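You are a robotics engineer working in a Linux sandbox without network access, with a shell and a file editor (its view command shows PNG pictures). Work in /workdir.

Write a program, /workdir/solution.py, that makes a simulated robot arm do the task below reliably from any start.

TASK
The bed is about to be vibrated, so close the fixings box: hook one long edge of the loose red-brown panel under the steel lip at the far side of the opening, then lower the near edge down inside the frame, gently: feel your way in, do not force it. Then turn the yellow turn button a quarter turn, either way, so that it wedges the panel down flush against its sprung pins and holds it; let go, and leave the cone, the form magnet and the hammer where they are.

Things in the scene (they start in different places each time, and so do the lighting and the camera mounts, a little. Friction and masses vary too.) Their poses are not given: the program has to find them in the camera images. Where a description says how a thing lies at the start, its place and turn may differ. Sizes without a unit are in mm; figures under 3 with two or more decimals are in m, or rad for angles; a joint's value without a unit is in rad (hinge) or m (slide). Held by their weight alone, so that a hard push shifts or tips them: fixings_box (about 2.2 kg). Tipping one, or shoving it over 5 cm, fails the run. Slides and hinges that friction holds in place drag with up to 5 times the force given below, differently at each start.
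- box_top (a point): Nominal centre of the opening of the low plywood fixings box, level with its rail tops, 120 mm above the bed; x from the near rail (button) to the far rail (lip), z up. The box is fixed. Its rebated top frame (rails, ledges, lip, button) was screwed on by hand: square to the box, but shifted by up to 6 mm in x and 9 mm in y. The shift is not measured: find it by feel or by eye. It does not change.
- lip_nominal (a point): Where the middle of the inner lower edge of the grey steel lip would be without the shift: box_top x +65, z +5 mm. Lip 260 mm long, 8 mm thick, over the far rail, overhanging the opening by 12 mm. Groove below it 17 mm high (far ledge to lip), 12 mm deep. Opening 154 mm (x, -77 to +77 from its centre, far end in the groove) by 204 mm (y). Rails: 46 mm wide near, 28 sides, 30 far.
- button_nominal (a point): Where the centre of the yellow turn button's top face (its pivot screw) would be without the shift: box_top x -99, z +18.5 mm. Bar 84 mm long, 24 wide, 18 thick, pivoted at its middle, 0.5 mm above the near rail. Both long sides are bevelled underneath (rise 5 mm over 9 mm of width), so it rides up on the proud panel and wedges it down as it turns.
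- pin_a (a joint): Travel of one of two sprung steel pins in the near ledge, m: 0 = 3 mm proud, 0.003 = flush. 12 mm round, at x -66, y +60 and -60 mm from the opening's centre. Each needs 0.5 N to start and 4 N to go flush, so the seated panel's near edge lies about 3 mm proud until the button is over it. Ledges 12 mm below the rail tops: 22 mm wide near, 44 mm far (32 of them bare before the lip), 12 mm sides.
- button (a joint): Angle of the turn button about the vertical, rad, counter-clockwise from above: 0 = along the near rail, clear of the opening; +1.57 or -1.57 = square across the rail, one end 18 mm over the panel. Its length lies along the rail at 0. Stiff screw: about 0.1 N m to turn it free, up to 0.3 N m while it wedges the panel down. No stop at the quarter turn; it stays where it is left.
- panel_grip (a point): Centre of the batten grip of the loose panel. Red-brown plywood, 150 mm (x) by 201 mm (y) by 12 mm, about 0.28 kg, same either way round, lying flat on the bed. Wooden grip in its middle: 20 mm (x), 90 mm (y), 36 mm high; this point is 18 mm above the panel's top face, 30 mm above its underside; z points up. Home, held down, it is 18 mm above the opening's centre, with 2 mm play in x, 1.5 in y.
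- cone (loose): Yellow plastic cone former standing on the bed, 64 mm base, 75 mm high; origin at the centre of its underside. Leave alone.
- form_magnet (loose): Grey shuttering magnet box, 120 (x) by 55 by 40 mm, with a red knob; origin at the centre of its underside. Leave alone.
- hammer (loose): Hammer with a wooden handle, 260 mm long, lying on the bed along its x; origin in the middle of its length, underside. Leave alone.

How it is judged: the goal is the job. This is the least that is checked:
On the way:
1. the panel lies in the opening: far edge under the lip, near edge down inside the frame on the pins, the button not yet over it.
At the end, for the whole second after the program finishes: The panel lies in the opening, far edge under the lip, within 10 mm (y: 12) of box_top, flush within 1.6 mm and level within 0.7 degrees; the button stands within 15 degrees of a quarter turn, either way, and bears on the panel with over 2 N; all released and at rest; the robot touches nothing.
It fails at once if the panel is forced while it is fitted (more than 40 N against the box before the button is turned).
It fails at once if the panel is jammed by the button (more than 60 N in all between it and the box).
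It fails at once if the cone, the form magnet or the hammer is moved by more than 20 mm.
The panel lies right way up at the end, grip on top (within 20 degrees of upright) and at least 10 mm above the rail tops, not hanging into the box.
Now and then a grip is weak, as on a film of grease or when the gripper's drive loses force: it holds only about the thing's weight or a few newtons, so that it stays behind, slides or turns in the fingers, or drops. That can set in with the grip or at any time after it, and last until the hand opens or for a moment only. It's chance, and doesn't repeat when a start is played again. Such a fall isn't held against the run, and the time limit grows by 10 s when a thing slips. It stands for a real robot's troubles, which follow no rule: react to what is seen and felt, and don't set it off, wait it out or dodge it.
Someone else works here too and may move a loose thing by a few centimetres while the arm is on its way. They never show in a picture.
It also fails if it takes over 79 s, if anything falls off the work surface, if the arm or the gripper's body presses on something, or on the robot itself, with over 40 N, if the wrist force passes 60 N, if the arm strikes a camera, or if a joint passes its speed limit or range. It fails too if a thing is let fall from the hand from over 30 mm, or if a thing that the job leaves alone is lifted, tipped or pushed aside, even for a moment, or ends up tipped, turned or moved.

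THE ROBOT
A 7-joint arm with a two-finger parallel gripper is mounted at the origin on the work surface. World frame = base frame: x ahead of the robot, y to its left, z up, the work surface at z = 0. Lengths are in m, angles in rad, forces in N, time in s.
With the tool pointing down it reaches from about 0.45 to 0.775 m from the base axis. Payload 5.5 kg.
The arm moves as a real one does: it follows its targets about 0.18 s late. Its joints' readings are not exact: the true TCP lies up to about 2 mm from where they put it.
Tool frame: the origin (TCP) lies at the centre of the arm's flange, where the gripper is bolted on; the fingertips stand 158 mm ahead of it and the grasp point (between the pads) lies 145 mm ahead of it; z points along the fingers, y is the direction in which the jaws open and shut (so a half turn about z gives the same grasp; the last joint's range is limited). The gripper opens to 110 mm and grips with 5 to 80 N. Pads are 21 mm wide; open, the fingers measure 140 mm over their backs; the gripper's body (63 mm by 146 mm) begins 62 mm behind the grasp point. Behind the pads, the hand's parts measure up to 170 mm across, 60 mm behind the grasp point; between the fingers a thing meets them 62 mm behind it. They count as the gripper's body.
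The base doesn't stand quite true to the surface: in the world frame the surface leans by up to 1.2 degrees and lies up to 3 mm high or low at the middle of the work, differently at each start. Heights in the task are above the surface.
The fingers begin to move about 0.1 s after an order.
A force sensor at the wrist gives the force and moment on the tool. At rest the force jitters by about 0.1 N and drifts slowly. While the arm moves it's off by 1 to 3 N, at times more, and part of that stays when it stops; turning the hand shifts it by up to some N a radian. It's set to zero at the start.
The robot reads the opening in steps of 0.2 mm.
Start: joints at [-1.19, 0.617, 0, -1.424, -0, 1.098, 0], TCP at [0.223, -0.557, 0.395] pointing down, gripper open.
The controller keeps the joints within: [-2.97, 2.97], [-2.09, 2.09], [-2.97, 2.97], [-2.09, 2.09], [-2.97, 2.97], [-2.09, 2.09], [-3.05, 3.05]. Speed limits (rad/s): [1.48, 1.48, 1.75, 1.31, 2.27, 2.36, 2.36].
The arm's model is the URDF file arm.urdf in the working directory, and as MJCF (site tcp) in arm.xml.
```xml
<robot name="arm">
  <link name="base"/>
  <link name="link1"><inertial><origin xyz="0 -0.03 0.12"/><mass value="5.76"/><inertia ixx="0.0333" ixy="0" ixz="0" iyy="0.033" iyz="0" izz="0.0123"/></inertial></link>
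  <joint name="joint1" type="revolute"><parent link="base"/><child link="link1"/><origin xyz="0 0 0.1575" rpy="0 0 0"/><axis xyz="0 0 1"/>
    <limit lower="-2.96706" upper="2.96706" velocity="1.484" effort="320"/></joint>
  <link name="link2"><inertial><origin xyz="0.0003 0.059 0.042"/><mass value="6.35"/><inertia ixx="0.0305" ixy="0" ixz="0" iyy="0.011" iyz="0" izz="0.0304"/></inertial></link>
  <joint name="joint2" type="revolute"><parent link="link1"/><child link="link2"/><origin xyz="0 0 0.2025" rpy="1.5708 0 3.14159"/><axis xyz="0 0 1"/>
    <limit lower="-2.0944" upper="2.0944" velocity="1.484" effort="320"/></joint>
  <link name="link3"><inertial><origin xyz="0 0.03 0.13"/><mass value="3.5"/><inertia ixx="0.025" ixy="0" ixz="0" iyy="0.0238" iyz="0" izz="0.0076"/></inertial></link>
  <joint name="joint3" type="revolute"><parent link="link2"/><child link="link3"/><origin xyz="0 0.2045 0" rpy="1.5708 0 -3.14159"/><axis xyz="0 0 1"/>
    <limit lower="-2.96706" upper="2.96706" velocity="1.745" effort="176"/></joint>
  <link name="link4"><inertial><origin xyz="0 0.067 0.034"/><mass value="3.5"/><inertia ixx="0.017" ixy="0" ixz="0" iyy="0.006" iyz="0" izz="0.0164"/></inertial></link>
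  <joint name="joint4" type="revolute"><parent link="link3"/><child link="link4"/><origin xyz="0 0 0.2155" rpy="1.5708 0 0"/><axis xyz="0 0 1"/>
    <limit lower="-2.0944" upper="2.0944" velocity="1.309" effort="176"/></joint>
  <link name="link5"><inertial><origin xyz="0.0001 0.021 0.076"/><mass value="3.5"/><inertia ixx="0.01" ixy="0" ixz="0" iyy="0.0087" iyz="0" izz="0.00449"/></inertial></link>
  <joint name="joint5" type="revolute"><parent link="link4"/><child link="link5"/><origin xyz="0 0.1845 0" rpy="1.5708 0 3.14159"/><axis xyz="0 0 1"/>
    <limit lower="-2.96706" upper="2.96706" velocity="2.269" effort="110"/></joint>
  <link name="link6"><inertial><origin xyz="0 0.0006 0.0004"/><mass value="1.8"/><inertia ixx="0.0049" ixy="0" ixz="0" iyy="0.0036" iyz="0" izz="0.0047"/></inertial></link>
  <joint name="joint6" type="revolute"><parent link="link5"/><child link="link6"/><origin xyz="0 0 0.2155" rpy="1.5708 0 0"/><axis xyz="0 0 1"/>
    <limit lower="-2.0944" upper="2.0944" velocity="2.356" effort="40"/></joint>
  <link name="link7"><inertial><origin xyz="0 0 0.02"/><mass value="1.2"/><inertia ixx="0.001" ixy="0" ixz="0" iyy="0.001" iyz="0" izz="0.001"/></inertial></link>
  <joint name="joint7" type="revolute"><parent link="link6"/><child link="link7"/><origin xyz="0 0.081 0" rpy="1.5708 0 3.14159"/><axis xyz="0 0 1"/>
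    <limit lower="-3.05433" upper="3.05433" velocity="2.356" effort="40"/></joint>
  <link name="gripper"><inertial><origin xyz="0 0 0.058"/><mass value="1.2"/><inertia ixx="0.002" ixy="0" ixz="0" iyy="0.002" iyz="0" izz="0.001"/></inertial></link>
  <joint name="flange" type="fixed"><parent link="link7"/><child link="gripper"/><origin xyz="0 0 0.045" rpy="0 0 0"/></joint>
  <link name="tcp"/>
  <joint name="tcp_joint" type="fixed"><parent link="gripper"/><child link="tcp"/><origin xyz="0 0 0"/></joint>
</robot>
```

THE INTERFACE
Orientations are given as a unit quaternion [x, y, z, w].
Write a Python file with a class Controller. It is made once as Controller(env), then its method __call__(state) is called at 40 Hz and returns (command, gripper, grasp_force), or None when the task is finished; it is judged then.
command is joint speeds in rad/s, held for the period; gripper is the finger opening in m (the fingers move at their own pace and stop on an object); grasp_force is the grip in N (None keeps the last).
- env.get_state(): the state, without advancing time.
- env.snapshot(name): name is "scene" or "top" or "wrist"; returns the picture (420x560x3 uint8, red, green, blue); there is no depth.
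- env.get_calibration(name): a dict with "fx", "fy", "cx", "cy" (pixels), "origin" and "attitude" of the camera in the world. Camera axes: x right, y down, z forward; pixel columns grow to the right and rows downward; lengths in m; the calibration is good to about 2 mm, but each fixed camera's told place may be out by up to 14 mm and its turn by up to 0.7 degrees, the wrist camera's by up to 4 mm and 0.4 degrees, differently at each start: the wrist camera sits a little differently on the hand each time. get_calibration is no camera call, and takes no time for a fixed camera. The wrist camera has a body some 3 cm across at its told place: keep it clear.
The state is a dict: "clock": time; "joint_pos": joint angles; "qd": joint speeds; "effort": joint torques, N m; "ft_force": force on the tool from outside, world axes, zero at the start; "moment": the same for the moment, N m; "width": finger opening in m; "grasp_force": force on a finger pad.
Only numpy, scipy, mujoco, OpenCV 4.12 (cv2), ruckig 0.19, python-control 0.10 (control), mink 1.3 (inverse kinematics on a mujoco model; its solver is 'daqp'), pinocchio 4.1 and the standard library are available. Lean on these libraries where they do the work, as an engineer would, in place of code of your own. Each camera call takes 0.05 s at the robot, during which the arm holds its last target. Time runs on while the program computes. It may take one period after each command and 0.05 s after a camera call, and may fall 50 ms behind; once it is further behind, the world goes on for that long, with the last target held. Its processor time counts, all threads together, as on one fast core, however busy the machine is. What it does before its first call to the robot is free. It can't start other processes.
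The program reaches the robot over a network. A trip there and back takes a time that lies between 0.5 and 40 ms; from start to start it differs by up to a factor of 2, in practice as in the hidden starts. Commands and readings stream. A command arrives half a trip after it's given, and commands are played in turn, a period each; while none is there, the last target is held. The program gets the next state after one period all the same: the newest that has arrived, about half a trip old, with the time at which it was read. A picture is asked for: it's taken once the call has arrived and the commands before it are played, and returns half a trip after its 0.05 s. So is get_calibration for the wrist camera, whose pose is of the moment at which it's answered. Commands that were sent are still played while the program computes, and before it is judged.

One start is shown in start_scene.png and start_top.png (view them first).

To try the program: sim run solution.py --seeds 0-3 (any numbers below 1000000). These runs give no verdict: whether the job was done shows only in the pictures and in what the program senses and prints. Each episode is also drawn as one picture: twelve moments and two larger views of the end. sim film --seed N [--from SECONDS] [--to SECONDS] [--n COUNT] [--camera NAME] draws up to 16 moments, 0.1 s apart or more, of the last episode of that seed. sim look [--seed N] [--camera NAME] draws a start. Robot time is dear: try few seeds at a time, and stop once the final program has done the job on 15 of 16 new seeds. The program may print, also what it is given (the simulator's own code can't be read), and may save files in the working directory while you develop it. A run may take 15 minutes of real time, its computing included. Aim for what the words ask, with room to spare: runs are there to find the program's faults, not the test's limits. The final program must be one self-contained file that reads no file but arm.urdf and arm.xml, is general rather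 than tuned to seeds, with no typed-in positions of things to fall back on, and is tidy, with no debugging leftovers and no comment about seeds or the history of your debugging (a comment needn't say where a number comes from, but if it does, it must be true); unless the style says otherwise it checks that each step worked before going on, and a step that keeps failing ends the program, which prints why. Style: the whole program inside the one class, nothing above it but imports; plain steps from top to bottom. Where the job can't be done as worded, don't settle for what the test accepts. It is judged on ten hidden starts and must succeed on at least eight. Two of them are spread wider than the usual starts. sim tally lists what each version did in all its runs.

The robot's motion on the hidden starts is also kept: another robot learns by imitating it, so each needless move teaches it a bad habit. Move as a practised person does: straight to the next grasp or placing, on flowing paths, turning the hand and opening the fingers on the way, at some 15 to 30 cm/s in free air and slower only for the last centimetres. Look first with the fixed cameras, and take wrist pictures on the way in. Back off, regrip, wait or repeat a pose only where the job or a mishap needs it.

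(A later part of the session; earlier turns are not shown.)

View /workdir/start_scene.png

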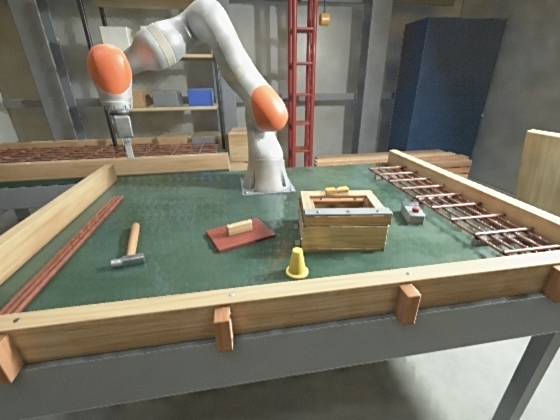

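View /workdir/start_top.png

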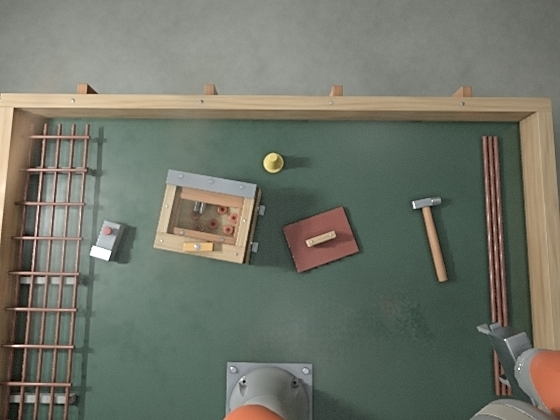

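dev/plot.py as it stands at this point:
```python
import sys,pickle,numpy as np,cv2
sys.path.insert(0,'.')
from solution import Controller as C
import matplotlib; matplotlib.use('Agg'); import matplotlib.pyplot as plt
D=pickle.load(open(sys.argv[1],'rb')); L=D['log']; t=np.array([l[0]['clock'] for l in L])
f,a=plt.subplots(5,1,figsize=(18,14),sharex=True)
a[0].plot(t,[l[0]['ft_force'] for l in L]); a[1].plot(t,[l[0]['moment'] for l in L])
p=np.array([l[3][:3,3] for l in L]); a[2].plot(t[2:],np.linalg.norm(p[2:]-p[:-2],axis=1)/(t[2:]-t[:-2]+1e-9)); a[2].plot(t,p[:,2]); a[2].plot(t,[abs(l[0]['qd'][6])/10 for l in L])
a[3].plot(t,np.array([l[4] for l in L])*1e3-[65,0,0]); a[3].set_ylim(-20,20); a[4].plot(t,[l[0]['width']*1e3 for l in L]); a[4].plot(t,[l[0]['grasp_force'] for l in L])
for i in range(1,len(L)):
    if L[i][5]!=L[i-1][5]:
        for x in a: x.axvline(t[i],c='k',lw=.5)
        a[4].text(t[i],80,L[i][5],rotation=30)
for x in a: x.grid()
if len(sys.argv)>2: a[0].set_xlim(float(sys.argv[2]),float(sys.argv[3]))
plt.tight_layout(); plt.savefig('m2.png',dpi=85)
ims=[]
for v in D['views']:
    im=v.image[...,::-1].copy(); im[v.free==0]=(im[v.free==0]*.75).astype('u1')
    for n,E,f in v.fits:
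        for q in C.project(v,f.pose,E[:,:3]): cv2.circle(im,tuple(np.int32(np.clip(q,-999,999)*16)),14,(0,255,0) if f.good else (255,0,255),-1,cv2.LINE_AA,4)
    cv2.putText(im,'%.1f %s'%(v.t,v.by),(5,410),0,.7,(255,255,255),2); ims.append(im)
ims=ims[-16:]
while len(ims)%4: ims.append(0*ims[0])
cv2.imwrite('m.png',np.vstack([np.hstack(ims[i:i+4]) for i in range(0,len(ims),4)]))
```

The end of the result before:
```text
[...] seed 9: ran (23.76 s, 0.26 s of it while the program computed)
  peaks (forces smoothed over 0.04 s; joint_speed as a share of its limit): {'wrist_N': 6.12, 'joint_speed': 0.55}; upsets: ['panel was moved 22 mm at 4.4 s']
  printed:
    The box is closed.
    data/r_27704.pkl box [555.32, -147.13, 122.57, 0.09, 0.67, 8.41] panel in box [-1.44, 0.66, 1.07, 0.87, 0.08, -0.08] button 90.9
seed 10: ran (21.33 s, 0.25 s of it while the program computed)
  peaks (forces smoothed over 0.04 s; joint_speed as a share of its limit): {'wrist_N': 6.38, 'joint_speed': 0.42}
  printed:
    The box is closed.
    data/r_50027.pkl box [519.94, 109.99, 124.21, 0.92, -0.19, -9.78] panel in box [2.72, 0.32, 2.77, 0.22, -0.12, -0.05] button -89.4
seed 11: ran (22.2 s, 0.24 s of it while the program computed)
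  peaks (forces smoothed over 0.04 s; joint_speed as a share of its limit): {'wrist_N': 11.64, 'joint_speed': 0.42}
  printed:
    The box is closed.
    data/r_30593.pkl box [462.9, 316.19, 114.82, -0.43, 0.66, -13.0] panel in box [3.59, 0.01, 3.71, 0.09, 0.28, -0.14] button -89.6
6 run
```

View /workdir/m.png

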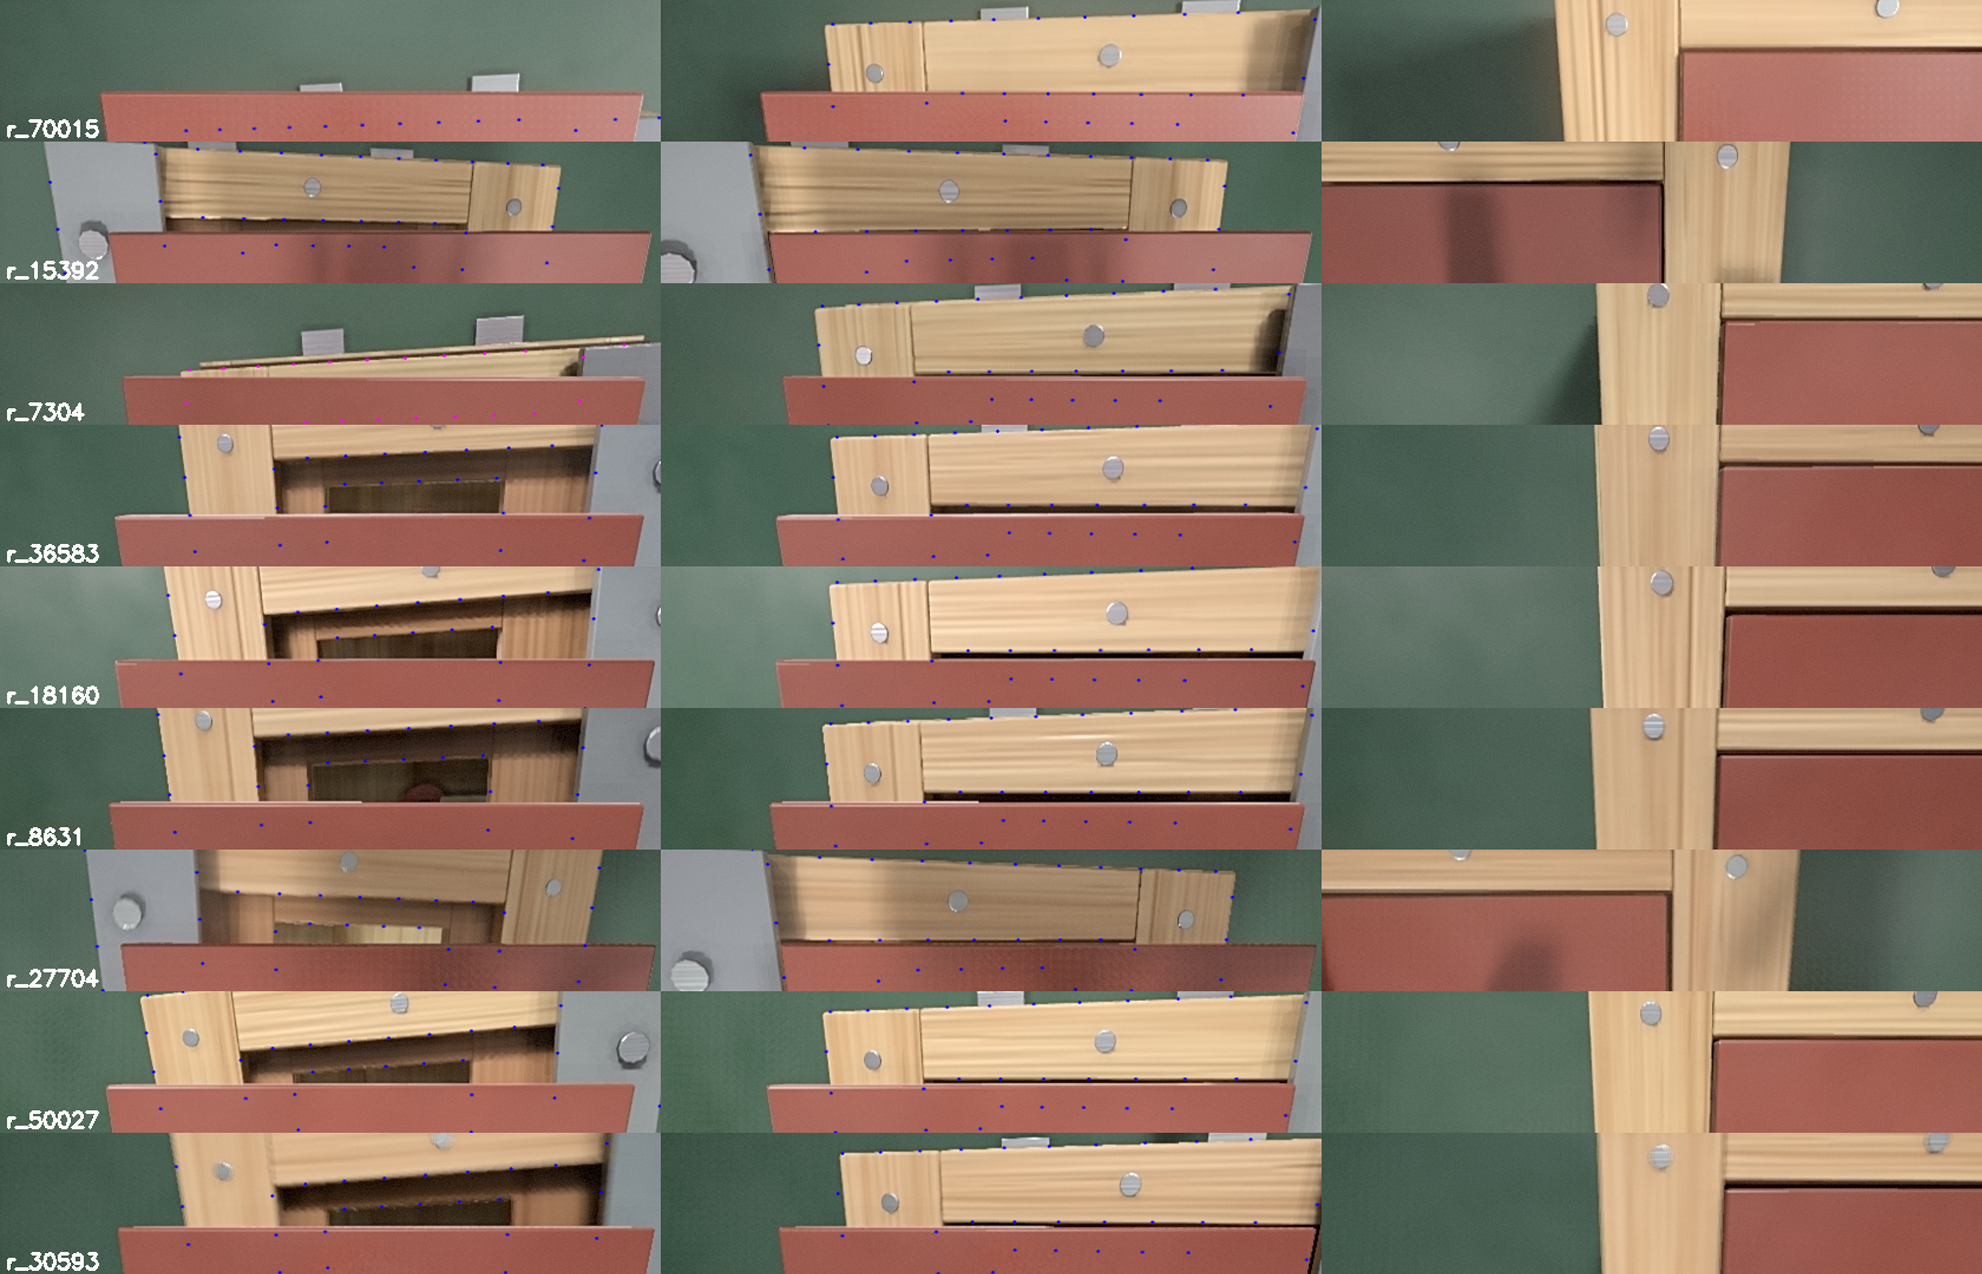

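```bash
cd /workdir; python -c "
import pickle
for e in pickle.load(open('data/r_93043.pkl','rb'))['ev'][:75]: print(e)"; sed -i 's/ims=ims\[-16:\]/ims=ims[:16] if len(sys.argv)>2 else ims[-16:]/' dev/plot.py; python dev/plot.py data/r_93043.pkl 0 30
```

View /workdir/m2.png

View /workdir/m.png

```text
0.08   fit pads [-83.58, 8.76, -124.82, 0.01, 0.05, -0.08] True spread 0.77 score 16.3  
0.16 reach_for_panel
3.92   fit panel_edges [577.93, 161.07, 15.67, -0.49, 0.18, -165.9] True spread 0.43 score 25.6  
4.60   fit panel_edges [577.73, 161.66, 17.19, -0.48, 0.14, -165.87] True spread 0.36 score 12.3  
5.50 pick_up_panel
5.80 lift_panel
6.31   fit panel_edges [572.58, 160.79, 27.12, -0.17, -0.32, -165.7] True spread 2.35 score 10.2 held [18.97, -5.09, -18.73, 0.52, 0.16, -89.82] 
6.48 let_go_safely
6.81 search_for_panel
8.68   fit panel_edges [577.95, 159.75, 16.0, -0.9, 0.57, 14.32] True spread 0.67 score 27.7  
8.68   fit panel_edges [570.6, 171.3, 125.65, 0.04, 0.1, 14.41] False spread 13.78 score 0.0  
8.68   fit panel_edges [569.63, 173.57, 140.44, 0.07, 0.11, 14.42] False spread 13.90 score 0.0  
8.68   fit panel_edges [589.7, 177.25, 121.23, 54.19, 11.91, 104.34] False spread 3.23 score 11.9  
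8.68   fit panel_edges [552.26, 167.42, 120.06, -57.42, -12.63, 104.34] False spread 3.20 score 11.9  
8.68   fit panel_edges [577.95, 159.77, 15.99, -0.87, 0.63, -165.68] True spread 0.67 score 27.7  
8.68   fit panel_edges [577.9, 159.8, 15.93, -1.1, 0.71, -165.68] True spread 0.68 score 27.6  
8.68   fit sunk_panel_edges [521.67, -296.71, 127.17, 0.51, 0.0, -8.0] False spread inf score 0.0  inbox [-0.78, -0.0, 1.31, 1.0, 0.0, -0.0]
8.68   fit sunk_panel_edges [523.05, -296.9, 133.65, 5.46, -0.69, -8.01] False spread inf score 0.0  inbox [0.67, -0.0, 7.77, 6.0, 0.0, -0.0]
8.68   fit sunk_panel_edges [525.43, -297.22, 141.23, 11.4, -1.52, -8.02] False spread inf score 0.0  inbox [3.13, -0.0, 15.33, 12.0, -0.0, 0.0]
8.68 reach_for_panel
9.78   fit panel_edges [577.92, 160.64, 16.92, -1.09, 0.37, -165.67] True spread 0.44 score 25.4  
10.44   fit panel_edges [577.83, 161.68, 16.14, -1.08, 0.33, -165.53] True spread 0.35 score 12.6  
11.37 pick_up_panel
11.67 lift_panel
12.17   fit panel_edges [572.68, 160.92, 25.25, -0.7, -0.35, -165.36] True spread 2.23 score 10.2 held [18.79, -4.98, -18.63, 0.75, 0.16, -89.83] 
12.37 let_go_safely
12.69 search_for_panel
14.54   fit panel_edges [578.48, 160.03, 16.21, -0.74, 0.58, 14.54] True spread 0.67 score 27.5  
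14.54   fit panel_edges [571.52, 172.43, 125.15, 0.0, 0.06, 14.49] False spread 13.55 score 0.0  
14.54   fit panel_edges [570.62, 173.69, 140.47, -0.07, 0.11, 14.47] False spread 14.15 score 0.0  
14.54   fit panel_edges [590.04, 177.45, 120.22, 53.86, 12.26, 104.55] False spread 3.08 score 12.0  
14.54   fit panel_edges [552.56, 167.71, 119.6, -57.33, -12.83, 104.59] False spread 2.99 score 12.0  
14.54   fit panel_edges [578.48, 160.05, 16.19, -0.72, 0.63, -165.46] True spread 0.67 score 27.4  
14.54   fit panel_edges [578.41, 160.08, 16.1, -1.02, 0.72, -165.46] True spread 0.68 score 27.4  
14.54   fit sunk_panel_edges [521.66, -296.71, 127.01, -0.09, 0.19, -8.01] False spread inf score 0.0  inbox [-0.78, 0.0, 1.31, 1.0, -0.0, 0.0]
14.54   fit sunk_panel_edges [522.97, -296.87, 133.51, 4.86, -0.51, -8.02] False spread inf score 0.0  inbox [0.67, 0.0, 7.77, 6.0, 0.0, 0.0]
14.54   fit sunk_panel_edges [525.27, -297.17, 141.11, 10.8, -1.34, -8.04] False spread inf score 0.0  inbox [3.13, 0.0, 15.33, 12.0, 0.0, 0.0]
14.54 reach_for_panel
15.65   fit panel_edges [578.38, 161.05, 15.15, -0.98, 0.28, -165.43] True spread 0.45 score 25.5  
16.30   fit panel_edges [578.32, 161.81, 17.25, -0.97, 0.23, -165.4] True spread 0.35 score 12.8  
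17.20 pick_up_panel
17.50 lift_panel
18.00   fit panel_edges [578.02, 162.23, 26.55, -0.73, -0.51, -165.29] True spread 1.29 score 14.3 held [18.91, -0.02, -18.54, 0.77, 0.02, -89.89] 
18.25 carry_to_box
20.46   fit panel_edges [505.01, -275.94, 224.17, 7.62, -0.99, 172.86] True spread 1.31 score 12.4 held [19.65, -0.12, -18.57, 0.78, 0.05, -89.95] 
20.46   fit frame_edges [517.84, -293.13, 125.87, -0.96, 0.25, -8.29] False spread 1.40 score 5.9  
21.23   fit panel_edges [501.8, -292.89, 193.09, 13.0, -1.69, 171.96] True spread 1.31 score 11.2 held [18.83, -0.03, -18.43, 0.73, 0.13, -89.91] 
21.23   fit frame_edges [525.81, -294.7, 125.15, -0.99, 0.25, -7.35] True spread 1.38 score 9.2  
21.34   fit panel_edges [501.99, -292.78, 189.44, 13.52, -1.33, 172.08] True spread 1.33 score 10.2 held [18.75, 0.08, -17.73, 0.32, -0.1, -89.8] 
21.34   fit frame_edges [525.62, -294.73, 124.75, -1.0, 0.26, -7.35] True spread 1.00 score 8.9  
21.34 hook_far_edge
24.32 lift_panel
25.04 carry_to_box
25.24   fit panel_edges [512.23, -293.01, 208.12, 13.97, -1.64, 172.61] True spread 1.31 score 11.2 held [18.83, -0.05, -18.41, 0.76, 0.13, -89.9] 
25.24   fit frame_edges [525.72, -294.7, 124.91, -1.0, 0.25, -7.4] True spread 0.92 score 11.0  
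26.02   fit panel_edges [508.74, -292.23, 191.95, 13.05, -1.52, 172.59] True spread 1.31 score 11.9 held [18.81, -0.03, -18.42, 0.72, 0.1, -89.88] 
26.02   fit frame_edges [525.65, -294.63, 124.89, -1.0, 0.25, -7.41] True spread 0.88 score 10.5  
26.02 hook_far_edge
28.99 lift_panel
29.72 carry_to_box
29.93   fit panel_edges [512.27, -292.87, 209.09, 13.93, -1.66, 172.54] True spread 1.31 score 11.2 held [18.83, -0.06, -18.44, 0.76, 0.11, -89.9] 
29.93   fit frame_edges [525.55, -294.59, 125.24, -1.01, 0.24, -7.45] True spread 0.86 score 10.8  
30.70   fit panel_edges [508.6, -292.11, 192.2, 13.05, -1.54, 172.53] True spread 1.31 score 11.5 held [18.81, -0.04, -18.42, 0.72, 0.1, -89.89] 
30.70   fit frame_edges [525.57, -294.61, 125.07, -1.02, 0.25, -7.46] True spread 0.84 score 10.9  
30.70 hook_far_edge
33.67 lift_panel
34.40 let_go_safely
39.88 search_for_panel
42.00   fit panel_edges [578.22, 159.94, 16.02, -1.01, 0.52, 14.65] True spread 0.67 score 27.9  
42.00   fit panel_edges [573.74, 172.7, 124.93, -0.12, -0.03, 14.1] False spread 12.48 score 0.0  
42.00   fit panel_edges [571.47, 174.49, 140.0, 0.06, -0.01, 14.78] False spread 14.32 score 0.0  
42.00   fit panel_edges [578.2, 159.97, 15.98, -1.05, 0.61, -165.35] True spread 0.67 score 27.8  
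42.00   fit panel_edges [578.19, 159.98, 15.97, -1.1, 0.63, -165.35] True spread 0.67 score 27.8  
42.00   fit panel_edges [591.36, 177.27, 120.4, 54.63, 12.17, -75.31] False spread 2.82 score 12.1  
42.00   fit panel_edges [553.75, 167.87, 120.99, -56.81, -12.78, -75.32] False spread 3.26 score 11.9  
/workdir/dev/plot.py:16: UserWarning: Tight layout not applied. The left and right margins cannot be made large enough to accommodate all Axes decorations.
  plt.tight_layout(); plt.savefig('m2.png',dpi=85)
```

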